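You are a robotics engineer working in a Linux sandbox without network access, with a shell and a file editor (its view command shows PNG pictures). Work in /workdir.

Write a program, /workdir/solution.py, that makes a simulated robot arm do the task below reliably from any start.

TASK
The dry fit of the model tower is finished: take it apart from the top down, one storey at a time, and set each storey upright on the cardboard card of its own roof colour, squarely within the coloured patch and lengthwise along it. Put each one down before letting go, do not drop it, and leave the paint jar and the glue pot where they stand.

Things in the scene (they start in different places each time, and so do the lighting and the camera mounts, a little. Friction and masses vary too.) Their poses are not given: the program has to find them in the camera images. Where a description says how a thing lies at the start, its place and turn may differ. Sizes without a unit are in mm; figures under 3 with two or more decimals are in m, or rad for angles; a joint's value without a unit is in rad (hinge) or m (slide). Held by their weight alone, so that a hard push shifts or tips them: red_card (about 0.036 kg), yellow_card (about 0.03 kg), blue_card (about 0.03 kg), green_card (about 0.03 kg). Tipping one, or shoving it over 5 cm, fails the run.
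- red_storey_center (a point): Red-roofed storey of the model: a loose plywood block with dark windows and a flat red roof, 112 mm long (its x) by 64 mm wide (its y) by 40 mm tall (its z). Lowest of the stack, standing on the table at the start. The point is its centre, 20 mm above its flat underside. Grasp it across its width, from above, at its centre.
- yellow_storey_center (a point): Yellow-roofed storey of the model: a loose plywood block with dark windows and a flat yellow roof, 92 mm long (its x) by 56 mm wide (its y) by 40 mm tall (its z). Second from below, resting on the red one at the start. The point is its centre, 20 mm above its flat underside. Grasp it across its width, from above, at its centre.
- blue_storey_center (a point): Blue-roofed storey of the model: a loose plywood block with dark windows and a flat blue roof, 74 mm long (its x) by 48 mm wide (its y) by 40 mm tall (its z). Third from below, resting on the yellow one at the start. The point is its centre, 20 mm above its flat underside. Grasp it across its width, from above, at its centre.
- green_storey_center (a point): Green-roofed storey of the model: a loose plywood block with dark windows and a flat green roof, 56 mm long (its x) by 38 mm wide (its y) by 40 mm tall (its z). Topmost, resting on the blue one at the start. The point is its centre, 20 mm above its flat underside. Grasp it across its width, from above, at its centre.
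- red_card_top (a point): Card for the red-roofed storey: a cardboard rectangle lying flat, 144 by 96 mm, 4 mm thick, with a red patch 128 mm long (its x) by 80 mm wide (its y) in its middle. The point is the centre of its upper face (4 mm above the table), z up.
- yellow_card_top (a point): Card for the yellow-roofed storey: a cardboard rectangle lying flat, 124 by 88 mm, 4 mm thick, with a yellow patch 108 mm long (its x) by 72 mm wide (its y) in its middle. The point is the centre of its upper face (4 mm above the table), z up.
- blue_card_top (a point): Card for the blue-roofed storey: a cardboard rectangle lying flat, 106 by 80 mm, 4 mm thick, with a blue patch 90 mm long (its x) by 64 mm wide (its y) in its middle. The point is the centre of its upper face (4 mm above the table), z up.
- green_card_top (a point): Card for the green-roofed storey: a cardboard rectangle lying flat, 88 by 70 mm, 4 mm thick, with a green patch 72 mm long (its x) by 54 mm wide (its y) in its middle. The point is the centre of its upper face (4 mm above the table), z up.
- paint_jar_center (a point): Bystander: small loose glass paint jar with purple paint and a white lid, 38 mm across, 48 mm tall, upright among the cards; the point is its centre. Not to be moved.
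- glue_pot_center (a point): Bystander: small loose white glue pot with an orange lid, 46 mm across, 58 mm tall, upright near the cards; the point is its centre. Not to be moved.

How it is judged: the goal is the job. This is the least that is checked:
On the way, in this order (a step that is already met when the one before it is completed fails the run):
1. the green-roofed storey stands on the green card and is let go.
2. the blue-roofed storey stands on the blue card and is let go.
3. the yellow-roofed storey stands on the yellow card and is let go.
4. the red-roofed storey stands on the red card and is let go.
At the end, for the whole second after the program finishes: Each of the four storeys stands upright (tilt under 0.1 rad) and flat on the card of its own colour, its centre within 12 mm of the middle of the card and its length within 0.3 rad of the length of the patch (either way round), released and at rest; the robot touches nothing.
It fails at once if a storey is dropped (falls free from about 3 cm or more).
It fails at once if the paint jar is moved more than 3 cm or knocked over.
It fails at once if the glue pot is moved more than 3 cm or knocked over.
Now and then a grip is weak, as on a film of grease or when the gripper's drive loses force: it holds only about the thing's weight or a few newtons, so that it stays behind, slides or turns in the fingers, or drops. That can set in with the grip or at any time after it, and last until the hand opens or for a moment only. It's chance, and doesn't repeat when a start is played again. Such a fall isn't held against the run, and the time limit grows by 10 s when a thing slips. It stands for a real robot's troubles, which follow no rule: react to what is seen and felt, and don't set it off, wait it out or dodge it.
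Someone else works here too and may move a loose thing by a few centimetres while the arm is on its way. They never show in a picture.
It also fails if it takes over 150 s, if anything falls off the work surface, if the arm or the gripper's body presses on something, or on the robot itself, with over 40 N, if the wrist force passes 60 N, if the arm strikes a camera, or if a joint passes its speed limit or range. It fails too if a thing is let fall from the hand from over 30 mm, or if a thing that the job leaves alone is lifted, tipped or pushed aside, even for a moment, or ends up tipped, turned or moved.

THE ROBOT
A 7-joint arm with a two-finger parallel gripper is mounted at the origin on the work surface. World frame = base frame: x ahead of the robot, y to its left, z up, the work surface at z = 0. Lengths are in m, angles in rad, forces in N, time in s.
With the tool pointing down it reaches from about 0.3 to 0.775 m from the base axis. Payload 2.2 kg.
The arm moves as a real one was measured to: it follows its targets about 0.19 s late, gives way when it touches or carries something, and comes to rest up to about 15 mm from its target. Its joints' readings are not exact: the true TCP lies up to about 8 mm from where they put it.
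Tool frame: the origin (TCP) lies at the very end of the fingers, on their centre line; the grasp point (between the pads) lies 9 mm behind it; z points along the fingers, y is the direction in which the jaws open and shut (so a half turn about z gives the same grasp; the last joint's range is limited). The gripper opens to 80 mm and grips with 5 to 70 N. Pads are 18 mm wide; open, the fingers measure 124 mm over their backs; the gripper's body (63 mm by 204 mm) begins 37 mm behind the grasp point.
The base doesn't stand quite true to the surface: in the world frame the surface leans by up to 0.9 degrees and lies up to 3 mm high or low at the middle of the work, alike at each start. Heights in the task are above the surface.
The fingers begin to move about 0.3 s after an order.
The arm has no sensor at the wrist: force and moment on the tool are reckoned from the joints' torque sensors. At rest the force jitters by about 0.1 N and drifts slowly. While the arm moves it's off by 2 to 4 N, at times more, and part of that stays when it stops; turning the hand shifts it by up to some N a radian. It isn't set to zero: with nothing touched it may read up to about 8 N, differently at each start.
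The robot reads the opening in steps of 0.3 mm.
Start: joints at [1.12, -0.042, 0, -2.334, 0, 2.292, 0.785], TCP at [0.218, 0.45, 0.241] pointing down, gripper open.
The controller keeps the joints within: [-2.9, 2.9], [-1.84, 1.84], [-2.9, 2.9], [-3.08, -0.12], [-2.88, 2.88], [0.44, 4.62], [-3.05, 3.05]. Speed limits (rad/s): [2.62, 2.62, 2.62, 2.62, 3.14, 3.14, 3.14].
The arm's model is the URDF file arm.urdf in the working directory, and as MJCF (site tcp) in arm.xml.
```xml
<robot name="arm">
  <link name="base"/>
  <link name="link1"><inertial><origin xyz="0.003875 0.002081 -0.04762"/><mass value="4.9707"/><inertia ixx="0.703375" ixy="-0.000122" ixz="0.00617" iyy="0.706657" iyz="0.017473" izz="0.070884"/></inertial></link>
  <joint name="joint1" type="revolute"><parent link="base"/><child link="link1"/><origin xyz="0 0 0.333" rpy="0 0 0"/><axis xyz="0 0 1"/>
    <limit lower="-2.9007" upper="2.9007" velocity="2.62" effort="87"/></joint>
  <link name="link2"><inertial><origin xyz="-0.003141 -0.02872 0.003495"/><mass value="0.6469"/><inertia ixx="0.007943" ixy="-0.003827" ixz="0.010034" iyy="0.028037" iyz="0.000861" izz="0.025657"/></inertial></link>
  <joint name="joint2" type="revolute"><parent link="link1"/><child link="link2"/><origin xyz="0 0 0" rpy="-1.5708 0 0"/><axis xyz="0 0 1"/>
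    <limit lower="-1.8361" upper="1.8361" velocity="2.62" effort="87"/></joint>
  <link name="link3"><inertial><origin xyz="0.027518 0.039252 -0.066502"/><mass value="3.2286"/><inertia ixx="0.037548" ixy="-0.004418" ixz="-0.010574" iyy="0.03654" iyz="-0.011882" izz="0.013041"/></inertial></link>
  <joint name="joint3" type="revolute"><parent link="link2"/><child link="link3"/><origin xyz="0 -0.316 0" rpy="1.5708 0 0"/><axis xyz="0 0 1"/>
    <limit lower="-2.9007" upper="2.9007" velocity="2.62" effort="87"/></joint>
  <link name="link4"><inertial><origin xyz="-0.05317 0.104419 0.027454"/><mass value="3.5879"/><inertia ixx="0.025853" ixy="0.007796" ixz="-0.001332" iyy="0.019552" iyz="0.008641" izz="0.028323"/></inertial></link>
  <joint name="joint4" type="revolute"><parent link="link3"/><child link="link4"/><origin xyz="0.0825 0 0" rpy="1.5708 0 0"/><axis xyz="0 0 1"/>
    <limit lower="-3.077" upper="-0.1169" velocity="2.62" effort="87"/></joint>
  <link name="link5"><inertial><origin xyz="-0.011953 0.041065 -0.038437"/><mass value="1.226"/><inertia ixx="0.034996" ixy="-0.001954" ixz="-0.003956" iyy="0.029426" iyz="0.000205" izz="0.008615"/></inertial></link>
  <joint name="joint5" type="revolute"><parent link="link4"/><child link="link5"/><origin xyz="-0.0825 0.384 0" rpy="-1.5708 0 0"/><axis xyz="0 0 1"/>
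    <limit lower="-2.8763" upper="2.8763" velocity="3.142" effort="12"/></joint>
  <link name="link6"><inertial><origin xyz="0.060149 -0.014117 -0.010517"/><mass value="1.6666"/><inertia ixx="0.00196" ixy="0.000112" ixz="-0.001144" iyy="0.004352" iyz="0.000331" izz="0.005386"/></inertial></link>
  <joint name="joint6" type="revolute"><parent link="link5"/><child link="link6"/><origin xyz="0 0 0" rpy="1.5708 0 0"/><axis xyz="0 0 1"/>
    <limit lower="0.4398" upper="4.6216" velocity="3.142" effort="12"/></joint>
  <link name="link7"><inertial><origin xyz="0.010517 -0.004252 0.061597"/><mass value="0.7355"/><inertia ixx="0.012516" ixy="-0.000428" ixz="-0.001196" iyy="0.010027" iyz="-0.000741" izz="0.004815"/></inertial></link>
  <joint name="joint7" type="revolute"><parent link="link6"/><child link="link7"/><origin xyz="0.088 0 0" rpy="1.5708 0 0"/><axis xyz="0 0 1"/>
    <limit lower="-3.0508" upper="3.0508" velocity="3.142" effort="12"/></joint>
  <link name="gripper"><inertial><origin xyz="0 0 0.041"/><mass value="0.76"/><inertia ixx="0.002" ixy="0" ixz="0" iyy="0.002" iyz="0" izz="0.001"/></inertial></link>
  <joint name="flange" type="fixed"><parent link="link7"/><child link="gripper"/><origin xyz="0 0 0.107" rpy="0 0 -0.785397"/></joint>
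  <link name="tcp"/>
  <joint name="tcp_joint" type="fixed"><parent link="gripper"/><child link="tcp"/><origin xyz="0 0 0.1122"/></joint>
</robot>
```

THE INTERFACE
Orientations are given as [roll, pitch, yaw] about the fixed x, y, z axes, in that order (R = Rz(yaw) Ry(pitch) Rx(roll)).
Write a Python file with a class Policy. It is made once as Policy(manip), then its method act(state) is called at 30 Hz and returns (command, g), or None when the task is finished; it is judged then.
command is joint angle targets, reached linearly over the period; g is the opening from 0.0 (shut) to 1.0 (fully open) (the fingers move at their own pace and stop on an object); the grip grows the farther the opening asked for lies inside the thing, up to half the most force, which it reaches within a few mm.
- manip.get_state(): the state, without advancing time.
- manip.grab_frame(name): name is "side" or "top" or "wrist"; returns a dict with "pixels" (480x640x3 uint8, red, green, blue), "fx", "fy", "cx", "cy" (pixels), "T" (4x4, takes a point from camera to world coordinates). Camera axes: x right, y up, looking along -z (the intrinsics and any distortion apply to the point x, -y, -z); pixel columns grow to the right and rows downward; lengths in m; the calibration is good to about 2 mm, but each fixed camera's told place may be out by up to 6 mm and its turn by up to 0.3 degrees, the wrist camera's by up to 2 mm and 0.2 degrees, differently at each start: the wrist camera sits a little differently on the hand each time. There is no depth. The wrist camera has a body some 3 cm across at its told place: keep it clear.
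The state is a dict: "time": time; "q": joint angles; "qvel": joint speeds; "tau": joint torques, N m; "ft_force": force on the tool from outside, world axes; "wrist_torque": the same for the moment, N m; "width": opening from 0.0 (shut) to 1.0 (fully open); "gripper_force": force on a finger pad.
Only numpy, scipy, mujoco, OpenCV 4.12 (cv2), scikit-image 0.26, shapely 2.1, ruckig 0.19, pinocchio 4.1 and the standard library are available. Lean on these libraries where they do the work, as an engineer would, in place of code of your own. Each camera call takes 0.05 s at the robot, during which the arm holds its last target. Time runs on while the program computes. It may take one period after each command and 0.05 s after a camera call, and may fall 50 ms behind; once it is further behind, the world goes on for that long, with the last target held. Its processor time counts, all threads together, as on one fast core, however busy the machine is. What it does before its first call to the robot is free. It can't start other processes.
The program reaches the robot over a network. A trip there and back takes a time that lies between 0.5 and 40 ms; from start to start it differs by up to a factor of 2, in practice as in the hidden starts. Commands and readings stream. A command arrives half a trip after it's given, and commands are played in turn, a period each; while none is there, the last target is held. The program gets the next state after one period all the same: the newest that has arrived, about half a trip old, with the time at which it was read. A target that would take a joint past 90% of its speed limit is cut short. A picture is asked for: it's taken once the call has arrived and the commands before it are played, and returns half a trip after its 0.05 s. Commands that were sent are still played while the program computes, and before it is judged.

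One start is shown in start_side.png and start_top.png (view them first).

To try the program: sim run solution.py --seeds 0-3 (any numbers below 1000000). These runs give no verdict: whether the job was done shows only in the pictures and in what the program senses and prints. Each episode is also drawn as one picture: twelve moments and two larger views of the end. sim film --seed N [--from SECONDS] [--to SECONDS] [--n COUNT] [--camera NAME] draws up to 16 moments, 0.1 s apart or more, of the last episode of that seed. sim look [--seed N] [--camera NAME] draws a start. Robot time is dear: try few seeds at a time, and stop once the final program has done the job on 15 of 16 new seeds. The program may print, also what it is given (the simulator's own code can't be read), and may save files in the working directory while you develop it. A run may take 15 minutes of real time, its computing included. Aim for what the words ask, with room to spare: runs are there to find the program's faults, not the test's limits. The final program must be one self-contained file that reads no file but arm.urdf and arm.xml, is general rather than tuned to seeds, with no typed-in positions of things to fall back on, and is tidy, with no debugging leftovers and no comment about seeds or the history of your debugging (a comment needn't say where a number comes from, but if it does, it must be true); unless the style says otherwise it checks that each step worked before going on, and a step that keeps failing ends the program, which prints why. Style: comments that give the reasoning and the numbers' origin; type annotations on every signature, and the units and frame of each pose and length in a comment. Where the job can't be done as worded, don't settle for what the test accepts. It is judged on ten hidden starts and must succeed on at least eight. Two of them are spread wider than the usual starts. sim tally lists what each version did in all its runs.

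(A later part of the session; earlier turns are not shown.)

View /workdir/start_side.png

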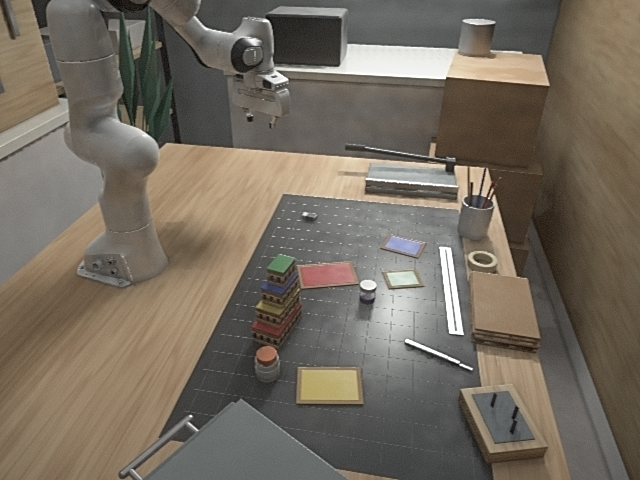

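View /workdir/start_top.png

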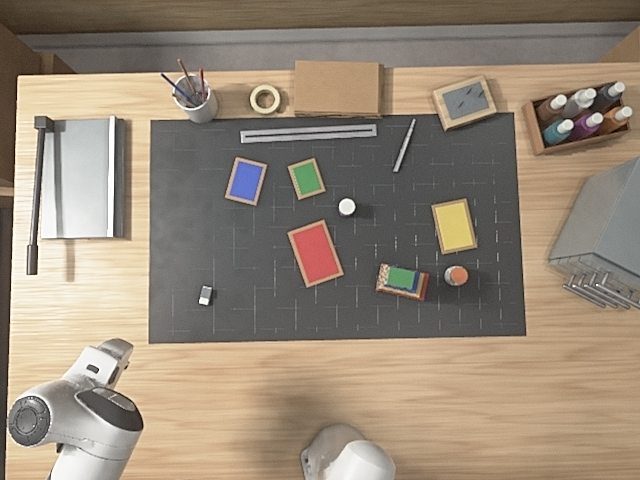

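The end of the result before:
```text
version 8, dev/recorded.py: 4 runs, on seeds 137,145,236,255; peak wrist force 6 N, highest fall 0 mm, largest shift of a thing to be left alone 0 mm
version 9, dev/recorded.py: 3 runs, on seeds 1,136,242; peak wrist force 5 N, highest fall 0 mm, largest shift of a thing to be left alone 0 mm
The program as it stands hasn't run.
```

```bash
cd /workdir && cat dev/replay.py dev/regress.py; grep -l "looking for it" dev/rec/*.txt; grep -h -B2 -A2 "looking for it" dev/rec/*.txt
```

```text
import sys,pickle,time,numpy as np
sys.path.insert(0,'/workdir')
from solution import *
np.set_printoptions(precision=1,suppress=True,linewidth=200)
class M:
    def grab_frame(s,n): return s.f
def load(rec): return pickle.load(open(f'/workdir/dev/rec/{rec}.pkl','rb'))
def at(fr,i):
    m=M();P=Policy(m);f=m.f=fr[i];P.state=f['state'];P.mount=f['mount'];P.grip=f['grip'].copy()
    for s,(p,c) in zip(P.storeys,f['poses']): s.pose,s.card=p.copy(),c.copy()
    P.floor=f.get('floor',.004)
    for s,d in zip(P.storeys,f.get('flags',[])): s.__dict__.update(d)
    return P
def show(p): return f"{p[:3,3]*1000} yaw {yaw_of(p):.3f} tilt {np.arccos(p[2,2].clip(-1,1)):.3f}"
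import sys,glob; sys.path.insert(0,'/workdir/dev')
from replay import *
recs=sys.argv[1:] or [f[-11:-4] for f in sorted(glob.glob('dev/rec/*.pkl'))][4:]
n=0
for rec in recs:
    log,fr=load(rec);seen=set()
    for l in open(f'/workdir/dev/rec/{rec}.txt'):
        w=l.split();i=int(w[1][1:])
        if w[2] not in('roof','grip','card') or (i,w[2]) in seen:continue
        seen.add((i,w[2]));n+=1
        P=at(fr,i);name=w[3] if w[2]!='grip' else fr[i]['held'];s=[x for x in P.storeys if x.colour==name][0];k=P.storeys.index(s)
        nx=fr[min(i+1,len(fr)-1)]
        if w[2]=='roof': ok=P.see_roof(s,.045,.007);p,old=s.pose,nx['poses'][k][0]
        elif w[2]=='grip': ok=P.see_grip(*P.look(),s,FRESH_GRIP if P.grip[1,3]==0 else IN_JAWS);p,old=P.grip,nx['grip']
        elif fr[i]['held']: v,t=P.look();ok=P.see_card(v,s,t@nx['grip'],.048,HEIGHT_FREE);p,old=s.card,nx['poses'][k][1]
        else: continue
        d=np.linalg.norm(p[:3,3]-old[:3,3])*1000
        if not ok or d>2: print(rec,i,w[2],name,ok,show(p),f'moved {d:.1f}')
print(n)
dev/rec/2182730.txt
dev/rec/2187354.txt
dev/rec/2192701.txt
dev/rec/2198245.txt
dev/rec/2198700.txt
  39.8 f21 roof yellow False [521.8 259.9  43.6] 1.478
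  39.8 f22 roof yellow False [521.8 259.9  43.6] 1.478
  39.8 f22 ** yellow: looking for it
  43.9 f24 roof yellow True [512.5 251.5  43.6] 1.509
  43.9 f24 ** yellow: room is tight, so it is grasped near its roof
--
  48.1 f25 roof yellow False [512.5 251.5  43.6] 1.509
  48.1 f26 roof yellow False [512.5 251.5  43.6] 1.509
  48.1 f26 ** yellow: looking for it
  52.2 f28 roof yellow False [511.7 254.2  43.6] 1.520
  52.2 f29 roof yellow False [511.7 254.2  43.6] 1.520
  52.2 f29 ** yellow: looking for it
  56.3 f31 roof yellow True [505.6 251.2  43.6] 1.521
  56.3 f31 ** yellow: room is tight, so it is grasped near its roof
--
  37.1 f20 ** yellow: it slipped out of the jaws
  37.1 f20 WEAK False F 0.0 tcp [ 653. -105.   86.]
  37.3 f20 ** yellow: looking for it
  38.9 f21 spot yellow True [ 648.8 -106.6   89.8] 1.140 up 1.000
  40.7 f22 roof yellow True [ 648.8 -105.1   89. ] 1.142
--
   8.7 f6 ** green: it slipped out of the jaws
   8.7 f6 WEAK False F 0.0 tcp [450. -60.  98.]
   9.2 f6 ** green: looking for it
  10.9 f7 spot green True [438.9 -83.2  55.9] 2.765 up 0.879
  12.8 f8 roof green True [438.6 -81.6  45.7] 2.771
  13.8 f9 roof green False [438.6 -81.6  45.7] 2.771
  13.8 f10 roof green False [438.6 -81.6  45.7] 2.771
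  13.8 f10 ** green: looking for it
  15.4 f11 spot green True [438.  -83.7  55.6] 2.763 up 0.857
  17.1 f12 roof green False [438.  -83.7  55.6] 2.763
  18.0 f13 roof green False [438.  -83.7  55.6] 2.763
  18.0 f14 roof green False [438.  -83.7  55.6] 2.763
  18.0 f14 ** green: looking for it
  19.6 f15 spot green True [437.6 -83.6  57.1] -0.374 up 0.854
  21.4 f16 roof green True [438.2 -81.5  46.7] -0.368
  22.4 f17 roof green False [438.2 -81.5  46.7] -0.368
  22.4 f18 roof green False [438.2 -81.5  46.7] -0.368
  22.4 f18 ** green: looking for it
  24.0 f19 spot green True [438.2 -83.8  54.8] 2.773 up 0.864
  25.7 f20 roof green False [438.2 -83.8  54.8] 2.773
--
   8.6 f6 ** green: it slipped out of the jaws
   8.6 f6 WEAK False F 0.0 tcp [450. -60.  98.]
   9.1 f6 ** green: looking for it
  10.8 f7 spot green True [442.8 -84.2  53.6] 2.897 up 1.000
  12.8 f8 roof green True [443.1 -82.9  46.8] 2.900
--
  35.4 f19 ** blue: it slipped out of the jaws
  35.4 f19 WEAK False F 0.0 tcp [641.  34.  97.]
  36.0 f19 ** blue: looking for it
  37.9 f20 spot blue True [669.3 -46.1  58.6] 2.420 up 0.998
  39.7 f21 roof blue True [669.4 -48.4  50.1] 2.433
--
  68.3 f34 ** yellow: it slipped out of the jaws
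  68.3 f34 WEAK False F 0.0 tcp [607.  84.  98.]
  68.8 f34 ** yellow: looking for it
  70.8 f35 spot yellow True [622.1  83.7  53.9] 2.494 up 0.999
  72.6 f36 roof yellow True [622.   85.2  49.8] 2.491
--
  94.5 f46 ** red: it slipped out of the jaws
  94.5 f46 WEAK False F 0.0 tcp [648. -55. 104.]
  95.0 f46 ** red: looking for it
  97.0 f47 spot red True [647.2 -60.   52.9] 2.992 up 0.999
  99.1 f48 roof red True [646.9 -57.6  47.6] 2.995
--
   7.3 f6 ** green: it slipped out of the jaws
   7.3 f6 WEAK False F 0.0 tcp [588. 193. 150.]
   8.0 f6 ** green: looking for it
   9.8 f7 spot green False [586.6 194.7  42.9] 2.045 up 1.000
  10.9 f8 spot green False [586.6 194.7  42.9] 2.045 up 1.000
```

```bash
cd /workdir && cat > dev/spots.py <<'E'
import sys,glob; sys.path.insert(0,'/workdir/dev')
from replay import *
for rec in ['2187354','2192701','2198245','2198700']:
    log,fr=load(rec)
    for l in open(f'/workdir/dev/rec/{rec}.txt'):
        w=l.split()
        if w[2]!='spot': continue
        i=int(w[1][1:]);P=at(fr,i);s=[x for x in P.storeys if x.colour==w[3]][0]
        s.fallen=True;s.in_tower=False;c=s.card.copy();t=time.process_time()
        ok=P.spot_roof(s)
        print(rec,i,w[3],'was',' '.join(w[4:9]),'| now',ok,show(s.pose),'card moved',(s.card-c)[:3,3]*1000,f'{time.process_time()-t:.2f}s')
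E
python3 dev/spots.py
```

```text
2187354 21 yellow was True [ 648.8 -106.6 89.8] | now True [ 648.8 -106.6   89.9] yaw 1.141 tilt 0.027 card moved [ 1.1 -3.  -4.7] 1.12s
2192701 7 green was True [438.9 -83.2 55.9] 2.765 | now True [440.4 -83.8  54.9] yaw 2.799 tilt 0.036 card moved [ 2.4 -1.3 -1.3] 1.24s
2192701 11 green was True [438. -83.7 55.6] 2.763 | now True [439.6 -84.3  54.7] yaw 2.799 tilt 0.035 card moved [ 2.  -1.3 -2.9] 1.17s
2192701 15 green was True [437.6 -83.6 57.1] -0.374 | now True [439.4 -84.3  55.7] yaw 2.800 tilt 0.048 card moved [ 2.  -1.3 -3.1] 1.18s
2192701 19 green was True [438.2 -83.8 54.8] 2.773 | now True [439.7 -84.4  54.3] yaw 2.797 tilt 0.058 card moved [ 2.  -1.3 -2.9] 1.16s
2198245 7 green was True [442.8 -84.2 53.6] 2.897 | now True [442.7 -84.2  53.9] yaw 2.897 tilt 0.024 card moved [ 2.4 -1.  -1.2] 1.01s
2198245 20 blue was True [669.3 -46.1 58.6] 2.420 | now True [669.3 -46.1  58.6] yaw 2.420 tilt 0.055 card moved [0. 0. 0.] 0.57s
2198245 35 yellow was True [622.1 83.7 53.9] 2.494 | now True [622.1  83.6  53.8] yaw 2.494 tilt 0.053 card moved [0. 0. 0.] 0.92s
2198245 47 red was True [647.2 -60. 52.9] 2.992 | now True [647.2 -60.   52.8] yaw 2.992 tilt 0.037 card moved [ 1.5  1.  -2.3] 2.29s
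2198700 7 green was False [586.6 194.7 42.9] 2.045 | now False [586.6 194.7  42.9] yaw 2.045 tilt 0.000 card moved [ 2.7 -1.4 -0.1] 0.72s
2198700 8 green was False [586.6 194.7 42.9] 2.045 | now False [586.6 194.7  42.9] yaw 2.045 tilt 0.000 card moved [ 2.7 -0.4  0.1] 0.42s
2198700 9 green was False [586.6 194.7 42.9] 2.045 | now False [586.6 194.7  42.9] yaw 2.045 tilt 0.000 card moved [ 1.7 -2.3 -0.1] 0.67s
2198700 10 green was False [586.6 194.7 42.9] 2.045 | now False [586.6 194.7  42.9] yaw 2.045 tilt 0.000 card moved [0. 0. 0.] 0.40s
```

```bash
cd /workdir && md5sum solution.py && sim run solution.py --seeds 1000-1007
```

```text
66a33f84643fc62978831f45baf97f3c  solution.py
seed 1000: ran (71.94 s, 0.38 s of it while the program computed)
  peaks (forces smoothed over 0.04 s; joint_speed as a share of its limit): {'wrist_N': 6.86, 'joint_speed': 0.42}; upsets: ['green_card was moved 30 mm at 1.6 s']
  printed:
      14.6 s  green is seated, off by 1.4 mm and 0.002 rad
      28.7 s  blue is seated, off by 2.4 mm and 0.012 rad
      44.7 s  yellow is seated, off by 3.3 mm and 0.007 rad
      59.7 s  red is seated, off by 1.8 mm and 0.006 rad
      63.1 s  yellow is seated, off by 3.5 mm and 0.007 rad
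      66.6 s  blue is seated, off by 2.5 mm and 0.020 rad
      69.4 s  green is seated, off by 1.4 mm and 0.002 rad
      70.6 s  all four storeys stand on their cards
seed 1001: ran (74.13 s, 0.51 s of it while the program computed)
  peaks (forces smoothed over 0.04 s; joint_speed as a share of its limit): {'wrist_N': 3.8, 'joint_speed': 0.6}; upsets: ['green_card was moved 31 mm at 4.7 s']
  printed:
      15.0 s  green is seated, off by 2.3 mm and 0.019 rad
      30.2 s  blue is seated, off by 3.2 mm and 0.007 rad
      46.0 s  yellow is seated, off by 1.0 mm and 0.002 rad
      62.4 s  red is seated, off by 2.7 mm and 0.013 rad
      66.1 s  yellow is seated, off by 1.1 mm and 0.001 rad
      69.2 s  blue is seated, off by 2.2 mm and 0.004 rad
      71.8 s  green is seated, off by 1.3 mm and 0.018 rad
      72.8 s  all four storeys stand on their cards
seed 1002: ran (73.87 s, 0.65 s of it while the program computed)
  peaks (forces smoothed over 0.04 s; joint_speed as a share of its limit): {'wrist_N': 3.76, 'joint_speed': 0.58}
  printed:
      16.1 s  green is seated, off by 2.8 mm and 0.001 rad
      30.9 s  blue is seated, off by 3.1 mm and 0.000 rad
      46.5 s  yellow is seated, off by 3.2 mm and 0.007 rad
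      62.3 s  red is seated, off by 1.3 mm and 0.000 rad
      65.6 s  yellow is seated, off by 3.2 mm and 0.007 rad
      68.2 s  blue is seated, off by 3.1 mm and 0.001 rad
      71.5 s  green is seated, off by 3.0 mm and 0.008 rad
      72.5 s  all four storeys stand on their cards
seed 1003: ran (78.43 s, 0.46 s of it while the program computed)
  peaks (forces smoothed over 0.04 s; joint_speed as a share of its limit): {'wrist_N': 4.79, 'joint_speed': 0.55}; upsets: ['green_card was moved 34 mm at 9.2 s']
  printed:
      15.6 s  green is seated, off by 2.8 mm and 0.010 rad
      29.7 s  blue is seated, off by 3.0 mm and 0.001 rad
      43.8 s  yellow is seated, off by 1.6 mm and 0.002 rad
      53.2 s  red: it slid in the jaws on lifting
      65.9 s  red is seated, off by 1.7 mm and 0.003 rad
      68.5 s  yellow is seated, off by 1.7 mm and 0.000 rad
      72.1 s  blue is seated, off by 3.0 mm and 0.000 rad
      76.0 s  green is seated, off by 2.9 mm and 0.011 rad
      77.1 s  all four storeys stand on their cards
seed 1004: ran (82.08 s, 0.66 s of it while the program computed)
  peaks (forces smoothed over 0.04 s; joint_speed as a share of its limit): {'wrist_N': 3.89, 'joint_speed': 0.6}; upsets: ['green_card was moved 32 mm at 5.5 s']
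  printed:
      10.7 s  green: the grip is weak
      22.5 s  green is seated, off by 2.6 mm and 0.005 rad
      37.0 s  blue is seated, off by 0.8 mm and 0.008 rad
      52.2 s  yellow is seated, off by 1.4 mm and 0.002 rad
      70.3 s  red is seated, off by 2.7 mm and 0.012 rad
      74.1 s  yellow is seated, off by 1.3 mm and 0.002 rad
      76.8 s  blue is seated, off by 0.7 mm and 0.018 rad
      79.6 s  green is seated, off by 2.6 mm and 0.009 rad
      80.8 s  all four storeys stand on their cards
seed 1005: ran (77.87 s, 0.7 s of it while the program computed)
  peaks (forces smoothed over 0.04 s; joint_speed as a share of its limit): {'wrist_N': 4.85, 'joint_speed': 0.47}
  printed:
       9.9 s  green: it slid in the jaws on lifting
      21.7 s  green is seated, off by 2.2 mm and 0.004 rad
      35.6 s  blue is seated, off by 1.2 mm and 0.004 rad
      51.1 s  yellow is seated, off by 3.2 mm and 0.016 rad
      67.1 s  red is seated, off by 2.2 mm and 0.003 rad
      69.7 s  yellow is seated, off by 3.5 mm and 0.016 rad
      72.8 s  blue is seated, off by 1.2 mm and 0.003 rad
      75.4 s  green is seated, off by 2.4 mm and 0.000 rad
      76.5 s  all four storeys stand on their cards
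seed 1006: ran (80.72 s, 1.63 s of it while the program computed)
  peaks (forces smoothed over 0.04 s; joint_speed as a share of its limit): {'wrist_N': 5.84, 'joint_speed': 0.46}; upsets: ['green_card was moved 27 mm at 10.1 s']
  printed:
      16.6 s  green is seated, off by 2.1 mm and 0.005 rad
      26.0 s  blue: the grip is weak
      37.9 s  blue is seated, off by 2.1 mm and 0.006 rad
      54.5 s  yellow is seated, off by 2.2 mm and 0.008 rad
      70.0 s  red is seated, off by 0.6 mm and 0.002 rad
      72.7 s  yellow is seated, off by 2.4 mm and 0.009 rad
      75.7 s  blue is seated, off by 2.2 mm and 0.008 rad
      78.3 s  green is seated, off by 2.1 mm and 0.003 rad
      79.4 s  all four storeys stand on their cards
seed 1007: ran (91.51 s, 0.47 s of it while the program computed)
  peaks (forces smoothed over 0.04 s; joint_speed as a share of its limit): {'wrist_N': 3.42, 'joint_speed': 0.62}; upsets: ['green_card was moved 19 mm at 26.1 s']
  printed:
      11.0 s  green: the grip is weak
      19.2 s  green: the grip is weak
      33.5 s  green is seated, off by 2.9 mm and 0.013 rad
      48.0 s  blue is seated, off by 1.9 mm and 0.006 rad
      63.1 s  yellow is seated, off by 2.9 mm and 0.006 rad
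      79.8 s  red is seated, off by 2.6 mm and 0.011 rad
      83.6 s  yellow is seated, off by 1.8 mm and 0.001 rad
      85.9 s  blue is seated, off by 1.8 mm and 0.009 rad
      89.1 s  green is seated, off by 2.0 mm and 0.005 rad
      90.2 s  all four storeys stand on their cards
seed 1000 drawn, picture: /workdir/pics/film_29_1000.png
seed 1001 drawn, picture: /workdir/pics/film_29_1001.png
seed 1002 drawn, picture: /workdir/pics/film_29_1002.png
seed 1003 drawn, picture: /workdir/pics/film_29_1003.png
seed 1004 drawn, picture: /workdir/pics/film_29_1004.png
seed 1005 drawn, picture: /workdir/pics/film_29_1005.png
seed 1006 drawn, picture: /workdir/pics/film_29_1006.png
seed 1007 drawn, picture: /workdir/pics/film_29_1007.png
8 run
```

```bash
cd /workdir && sim run solution.py --seeds 1008-1015; sim tally | tail -2
```

```bash
cd /workdir && python3 - <<'E'
import pickle,numpy as np
log,fr=pickle.load(open('dev/rec/2217511.pkl','rb'))
print([ (round(f['state']['time'],1),f['held'],round(f['state']['gripper_force'],1)) for f in fr if f['held']])
E
```

```text
seed 1008: ran (73.79 s, 0.5 s of it while the program computed)
  peaks (forces smoothed over 0.04 s; joint_speed as a share of its limit): {'wrist_N': 4.37, 'joint_speed': 0.5}; upsets: ['green_card was moved 19 mm at 9.0 s']
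  printed:
      16.3 s  green is seated, off by 3.1 mm and 0.015 rad
      31.0 s  blue is seated, off by 1.5 mm and 0.005 rad
      47.1 s  yellow is seated, off by 2.2 mm and 0.006 rad
      63.8 s  red is seated, off by 2.9 mm and 0.004 rad
      66.1 s  yellow is seated, off by 1.9 mm and 0.005 rad
      68.9 s  blue is seated, off by 1.8 mm and 0.005 rad
      71.4 s  green is seated, off by 2.0 mm and 0.001 rad
      72.5 s  all four storeys stand on their cards
seed 1009: ran (68.57 s, 0.4 s of it while the program computed)
  peaks (forces smoothed over 0.04 s; joint_speed as a share of its limit): {'wrist_N': 5.8, 'joint_speed': 0.4}; upsets: ['green_card was moved 32 mm at 4.5 s']
  printed:
      13.8 s  green is seated, off by 3.1 mm and 0.005 rad
      27.6 s  blue is seated, off by 1.1 mm and 0.004 rad
      42.2 s  yellow is seated, off by 1.9 mm and 0.006 rad
      57.8 s  red is seated, off by 1.0 mm and 0.009 rad
      60.7 s  yellow is seated, off by 2.0 mm and 0.007 rad
      63.2 s  blue is seated, off by 1.0 mm and 0.006 rad
      66.2 s  green is seated, off by 3.1 mm and 0.005 rad
      67.2 s  all four storeys stand on their cards
seed 1010: ran (75.31 s, 0.63 s of it while the program computed)
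  peaks (forces smoothed over 0.04 s; joint_speed as a share of its limit): {'wrist_N': 5.22, 'joint_speed': 0.58}
  printed:
      16.0 s  green is seated, off by 1.4 mm and 0.007 rad
      19.2 s  blue: room is tight, so it is grasped near its roof
      31.0 s  blue is seated, off by 1.4 mm and 0.001 rad
      46.4 s  yellow is seated, off by 2.3 mm and 0.006 rad
      64.6 s  red is seated, off by 4.1 mm and 0.003 rad
      67.4 s  yellow is seated, off by 2.5 mm and 0.003 rad
      70.0 s  blue is seated, off by 1.5 mm and 0.001 rad
      72.8 s  green is seated, off by 1.2 mm and 0.008 rad
      74.0 s  all four storeys stand on their cards
seed 1011: ran (71.68 s, 0.38 s of it while the program computed)
  peaks (forces smoothed over 0.04 s; joint_speed as a share of its limit): {'wrist_N': 5.72, 'joint_speed': 0.4}; upsets: ['green_card was moved 32 mm at 9.9 s']
  printed:
      16.0 s  green is seated, off by 2.9 mm and 0.001 rad
      31.1 s  blue is seated, off by 1.2 mm and 0.005 rad
      45.8 s  yellow is seated, off by 2.6 mm and 0.010 rad
      61.4 s  red is seated, off by 1.8 mm and 0.004 rad
      64.0 s  yellow is seated, off by 2.5 mm and 0.007 rad
      66.5 s  blue is seated, off by 1.2 mm and 0.008 rad
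      69.2 s  green is seated, off by 2.9 mm and 0.003 rad
      70.4 s  all four storeys stand on their cards
seed 1012: ran (70.69 s, 0.23 s of it while the program computed)
  peaks (forces smoothed over 0.04 s; joint_speed as a share of its limit): {'wrist_N': 6.03, 'joint_speed': 0.49}
  printed:
      14.4 s  green is seated, off by 3.2 mm and 0.015 rad
      29.3 s  blue is seated, off by 2.0 mm and 0.016 rad
      44.3 s  yellow is seated, off by 3.6 mm and 0.008 rad
      58.8 s  red is seated, off by 2.1 mm and 0.002 rad
      62.0 s  yellow is seated, off by 3.6 mm and 0.007 rad
      65.2 s  blue is seated, off by 2.0 mm and 0.012 rad
      68.2 s  green is seated, off by 3.2 mm and 0.010 rad
      69.4 s  all four storeys stand on their cards
seed 1013: ran (73.31 s, 0.27 s of it while the program computed)
  peaks (forces smoothed over 0.04 s; joint_speed as a share of its limit): {'wrist_N': 3.99, 'joint_speed': 0.47}; upsets: ['green_card was moved 30 mm at 8.5 s']
  printed:
      15.3 s  green is seated, off by 0.8 mm and 0.005 rad
      31.0 s  blue is seated, off by 3.4 mm and 0.011 rad
      46.8 s  yellow is seated, off by 2.6 mm and 0.006 rad
      61.4 s  red is seated, off by 1.6 mm and 0.005 rad
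      64.0 s  yellow is seated, off by 2.8 mm and 0.006 rad
      66.9 s  blue is seated, off by 3.4 mm and 0.012 rad
      70.9 s  green is seated, off by 0.8 mm and 0.006 rad
      72.0 s  all four storeys stand on their cards
seed 1014: ran (74.19 s, 0.85 s of it while the program computed)
  peaks (forces smoothed over 0.04 s; joint_speed as a share of its limit): {'wrist_N': 4.88, 'joint_speed': 0.55}
  printed:
      15.1 s  green is seated, off by 3.0 mm and 0.011 rad
      29.7 s  blue is seated, off by 2.4 mm and 0.003 rad
      46.1 s  yellow is seated, off by 3.1 mm and 0.011 rad
      61.6 s  red is seated, off by 0.9 mm and 0.003 rad
      65.2 s  yellow is seated, off by 3.0 mm and 0.012 rad
      68.7 s  blue is seated, off by 2.6 mm and 0.003 rad
      71.8 s  green is seated, off by 2.6 mm and 0.009 rad
      72.9 s  all four storeys stand on their cards
seed 1015: ran (83.22 s, 0.42 s of it while the program computed)
  peaks (forces smoothed over 0.04 s; joint_speed as a share of its limit): {'wrist_N': 5.41, 'joint_speed': 0.42}; upsets: ['green_card was moved 29 mm at 4.4 s']
  printed:
      14.5 s  green is seated, off by 2.6 mm and 0.013 rad
      22.9 s  blue: it slid in the jaws on lifting
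      34.0 s  blue is seated, off by 2.4 mm and 0.004 rad
      49.1 s  yellow is seated, off by 3.5 mm and 0.010 rad
      58.7 s  red: it slid in the jaws on lifting
      71.7 s  red is seated, off by 1.3 mm and 0.001 rad
      74.4 s  yellow is seated, off by 3.5 mm and 0.008 rad
      77.9 s  blue is seated, off by 2.3 mm and 0.015 rad
      80.8 s  green is seated, off by 2.8 mm and 0.014 rad
      81.9 s  all four storeys stand on their cards
seed 1008 drawn, picture: /workdir/pics/film_37_1008.png
seed 1009 drawn, picture: /workdir/pics/film_37_1009.png
seed 1010 drawn, picture: /workdir/pics/film_37_1010.png
seed 1011 drawn, picture: /workdir/pics/film_37_1011.png
seed 1012 drawn, picture: /workdir/pics/film_37_1012.png
seed 1013 drawn, picture: /workdir/pics/film_37_1013.png
seed 1014 drawn, picture: /workdir/pics/film_37_1014.png
seed 1015 drawn, picture: /workdir/pics/film_37_1015.png
8 run
version 9, dev/recorded.py: 3 runs, on seeds 1,136,242; peak wrist force 5 N, highest fall 0 mm, largest shift of a thing to be left alone 0 mm
version 10, solution.py as it stands: 16 runs, on seeds 1000-1015; peak wrist force 7 N, highest fall 0 mm, largest shift of a thing to be left alone 0 mm
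```

```text
[(8.7, 'green', 35.0), (9.4, 'green', 3.4), (14.8, 'green', 35.0), (15.6, 'green', 35.0), (18.8, 'green', 35.0), (21.1, 'green', 35.0), (30.3, 'blue', 34.8), (31.1, 'blue', 9.9), (38.4, 'blue', 34.8), (39.1, 'blue', 34.7), (43.0, 'blue', 34.7), (44.9, 'blue', 34.7), (53.9, 'yellow', 34.8), (54.6, 'yellow', 34.8), (57.8, 'yellow', 34.8), (59.8, 'yellow', 34.8), (68.7, 'red', 34.9), (69.7, 'red', 34.9), (73.2, 'red', 34.9), (75.0, 'red', 34.9)]
```

```bash
cd /workdir && python3 - <<'E'
import cv2,numpy as np,glob
for name,seeds in (('a',range(1000,1008)),('b',range(1008,1016))):
    t=[]
    for s in seeds:
        im=cv2.imread(glob.glob(f'pics/film_*_{s}.png')[0])
        top=cv2.resize(im[745:1005,725:1125],None,fx=1.4,fy=1.4,interpolation=cv2.INTER_CUBIC)
        w=cv2.resize(im[730:1010,200:440],(312,364))
        x=np.hstack([top,w]);cv2.putText(x,str(s),(5,22),0,.8,(0,255,255),2);t.append(x)
    cv2.imwrite(f'dev/end_{name}.png',np.vstack([np.hstack(t[i:i+2]) for i in range(0,8,2)]))
E
```

View /workdir/dev/end_a.png

View /workdir/dev/end_b.png

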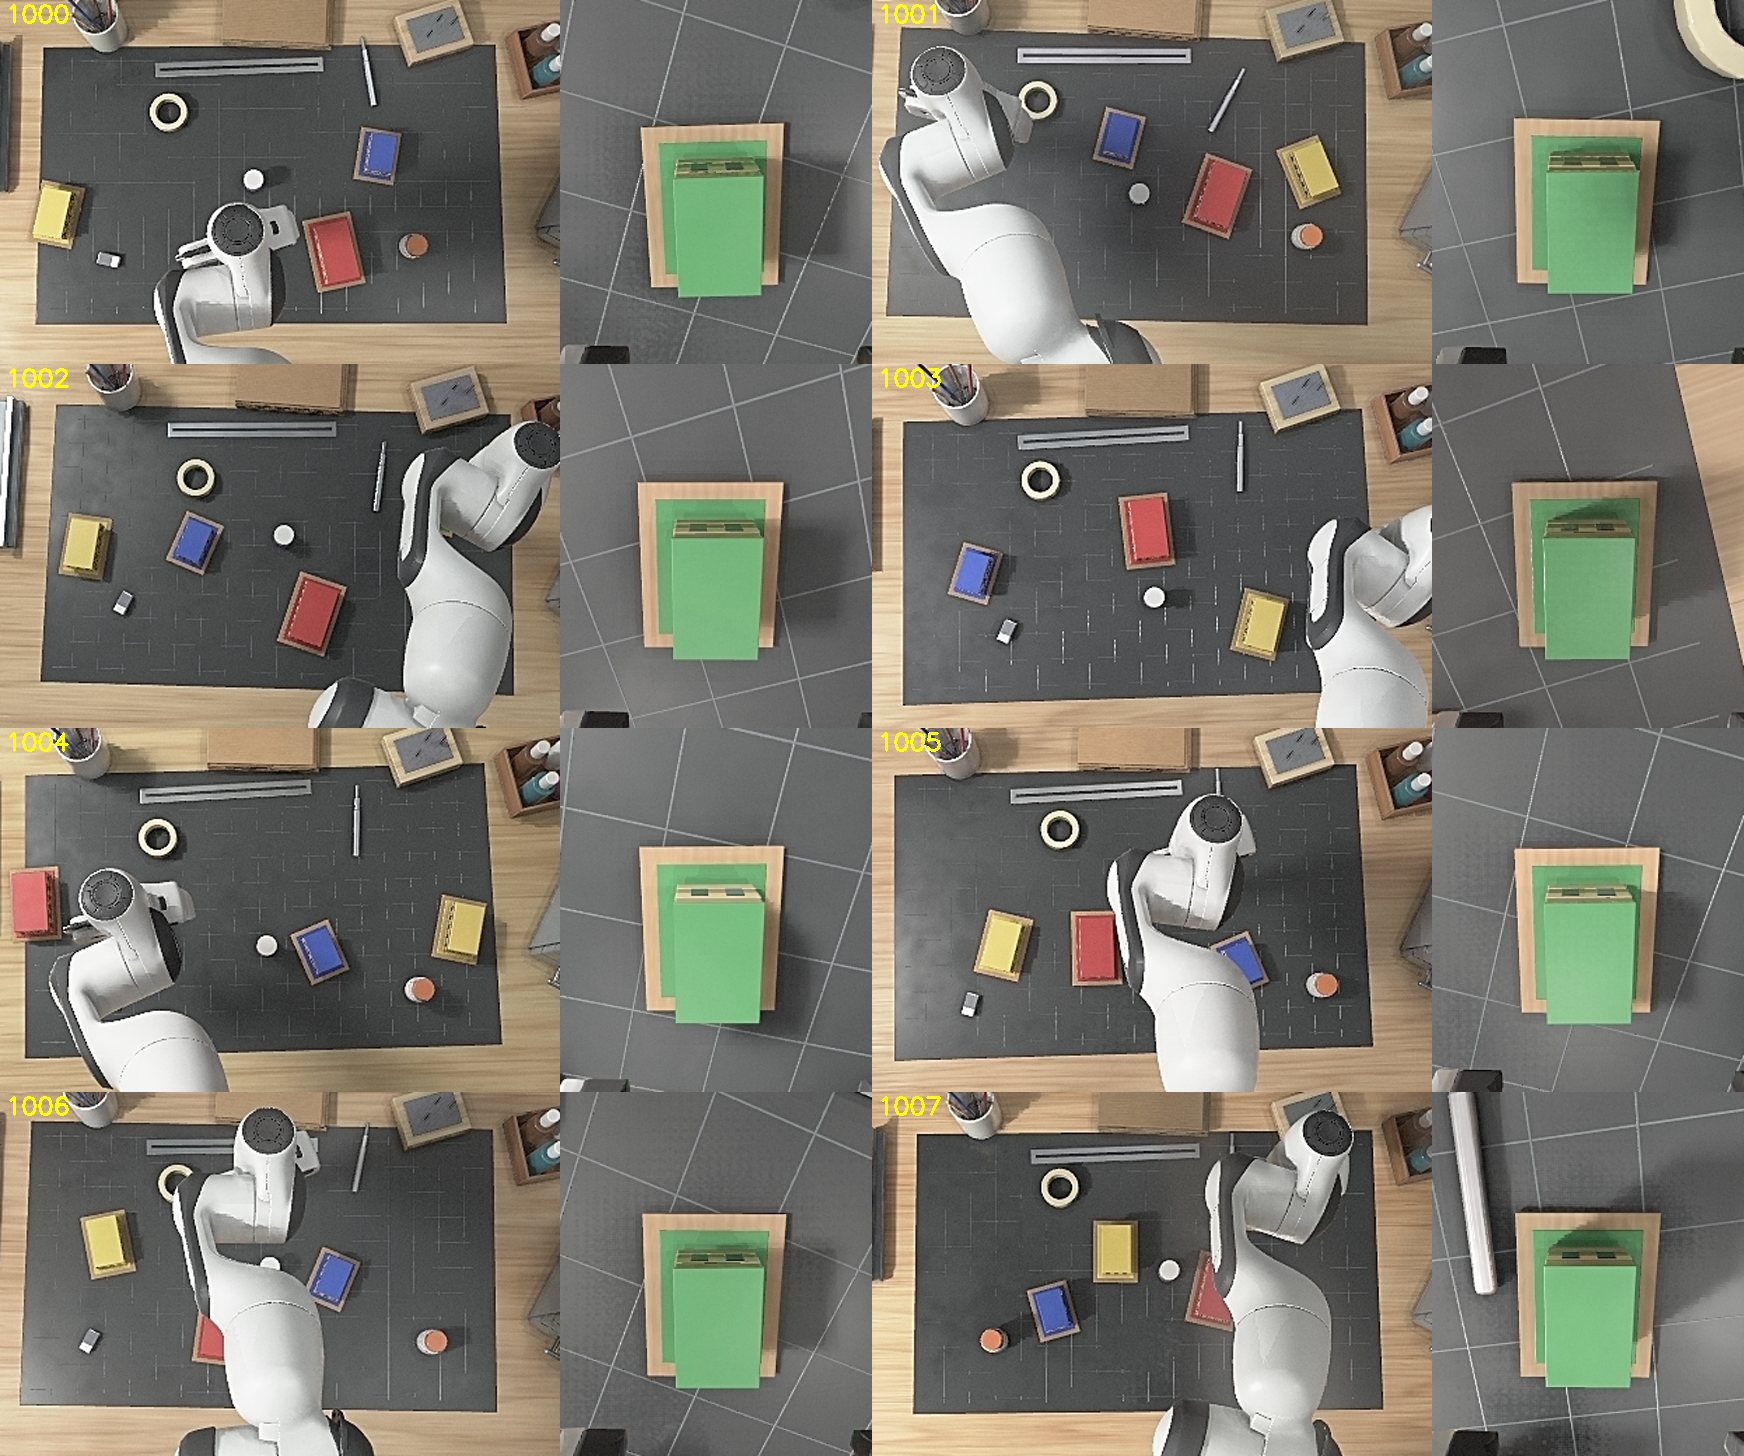

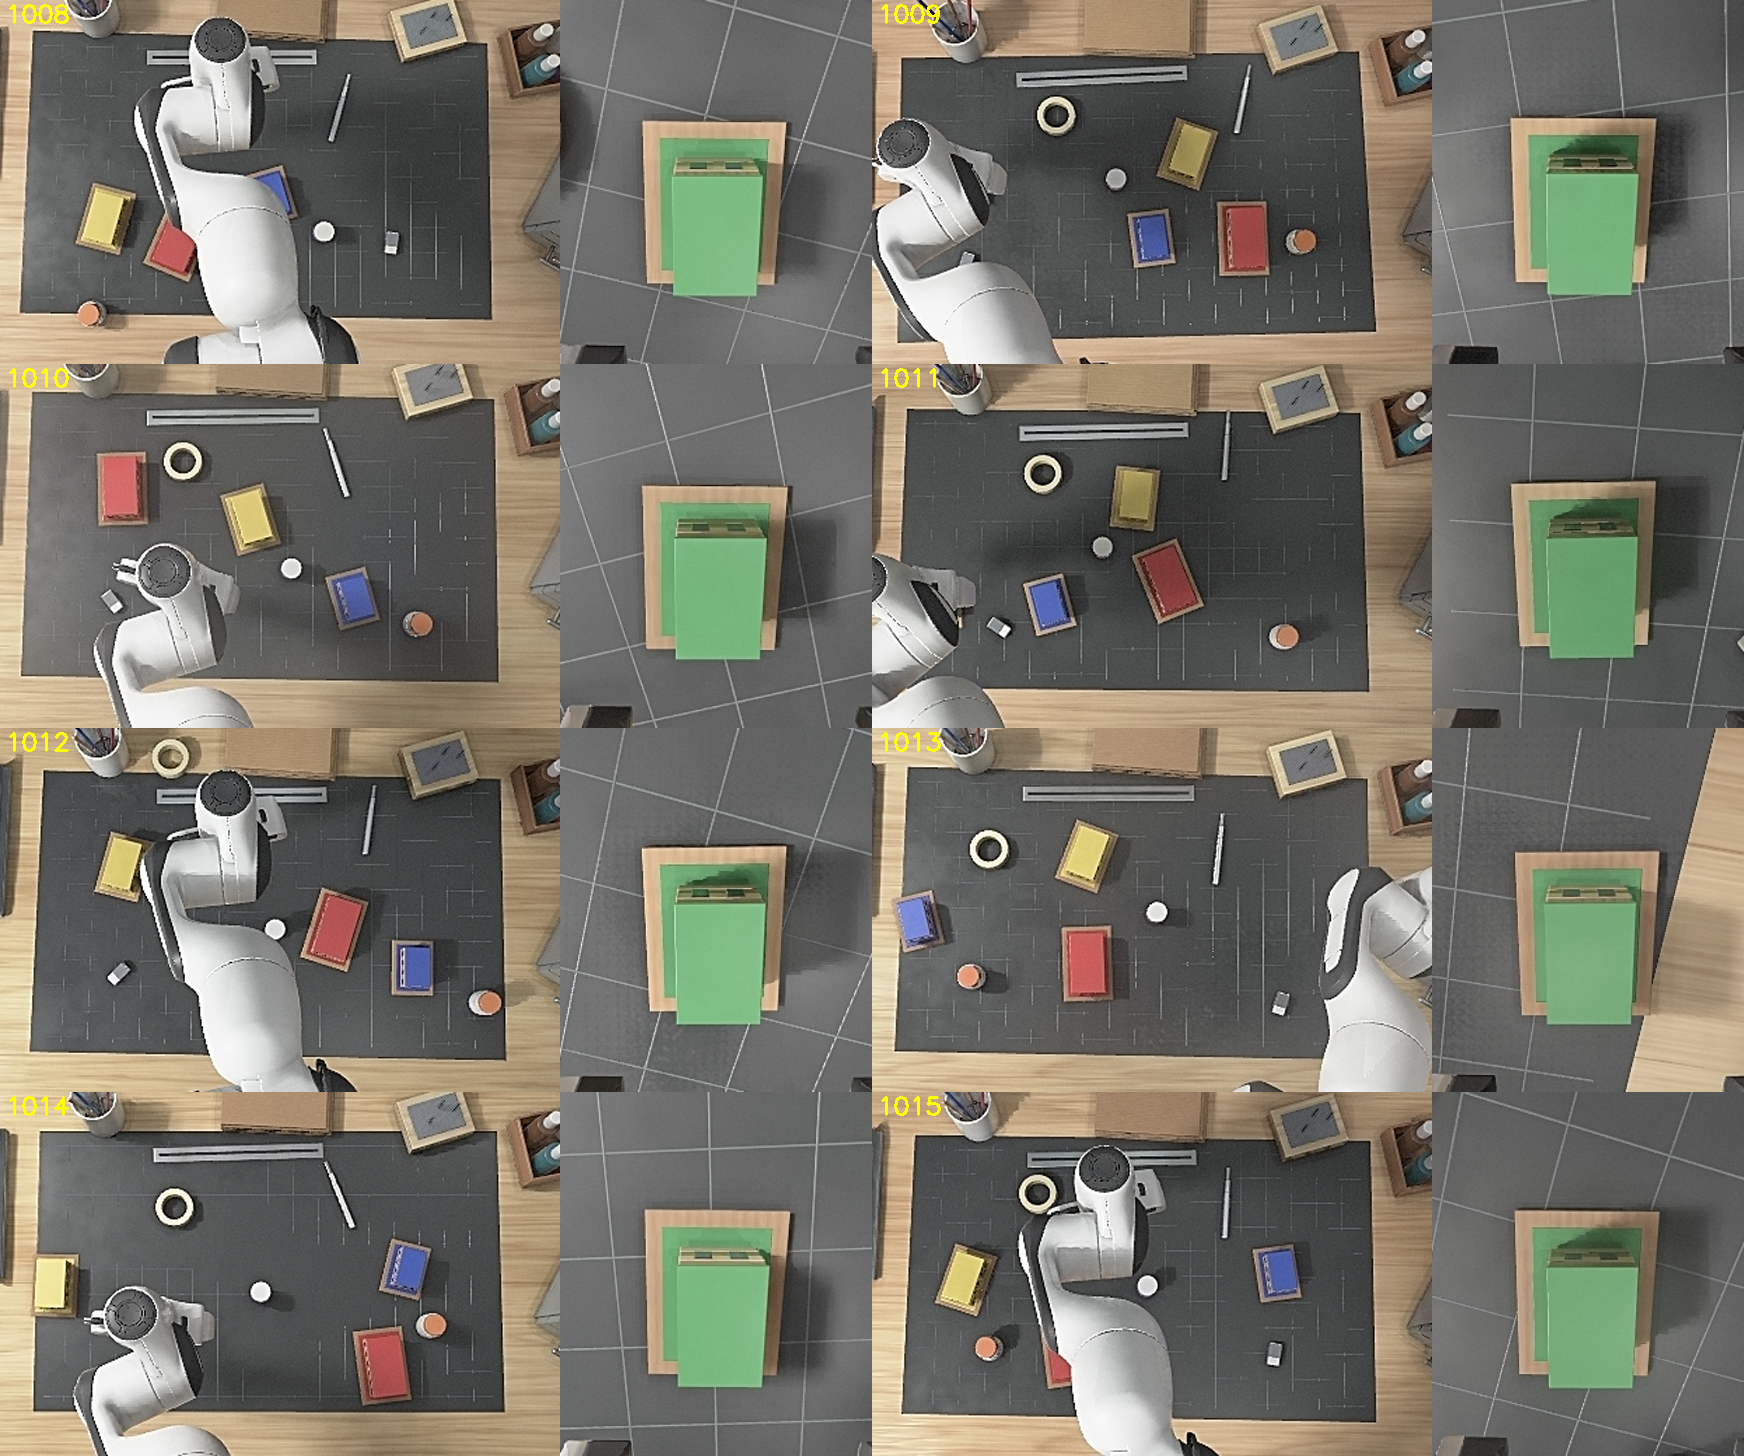

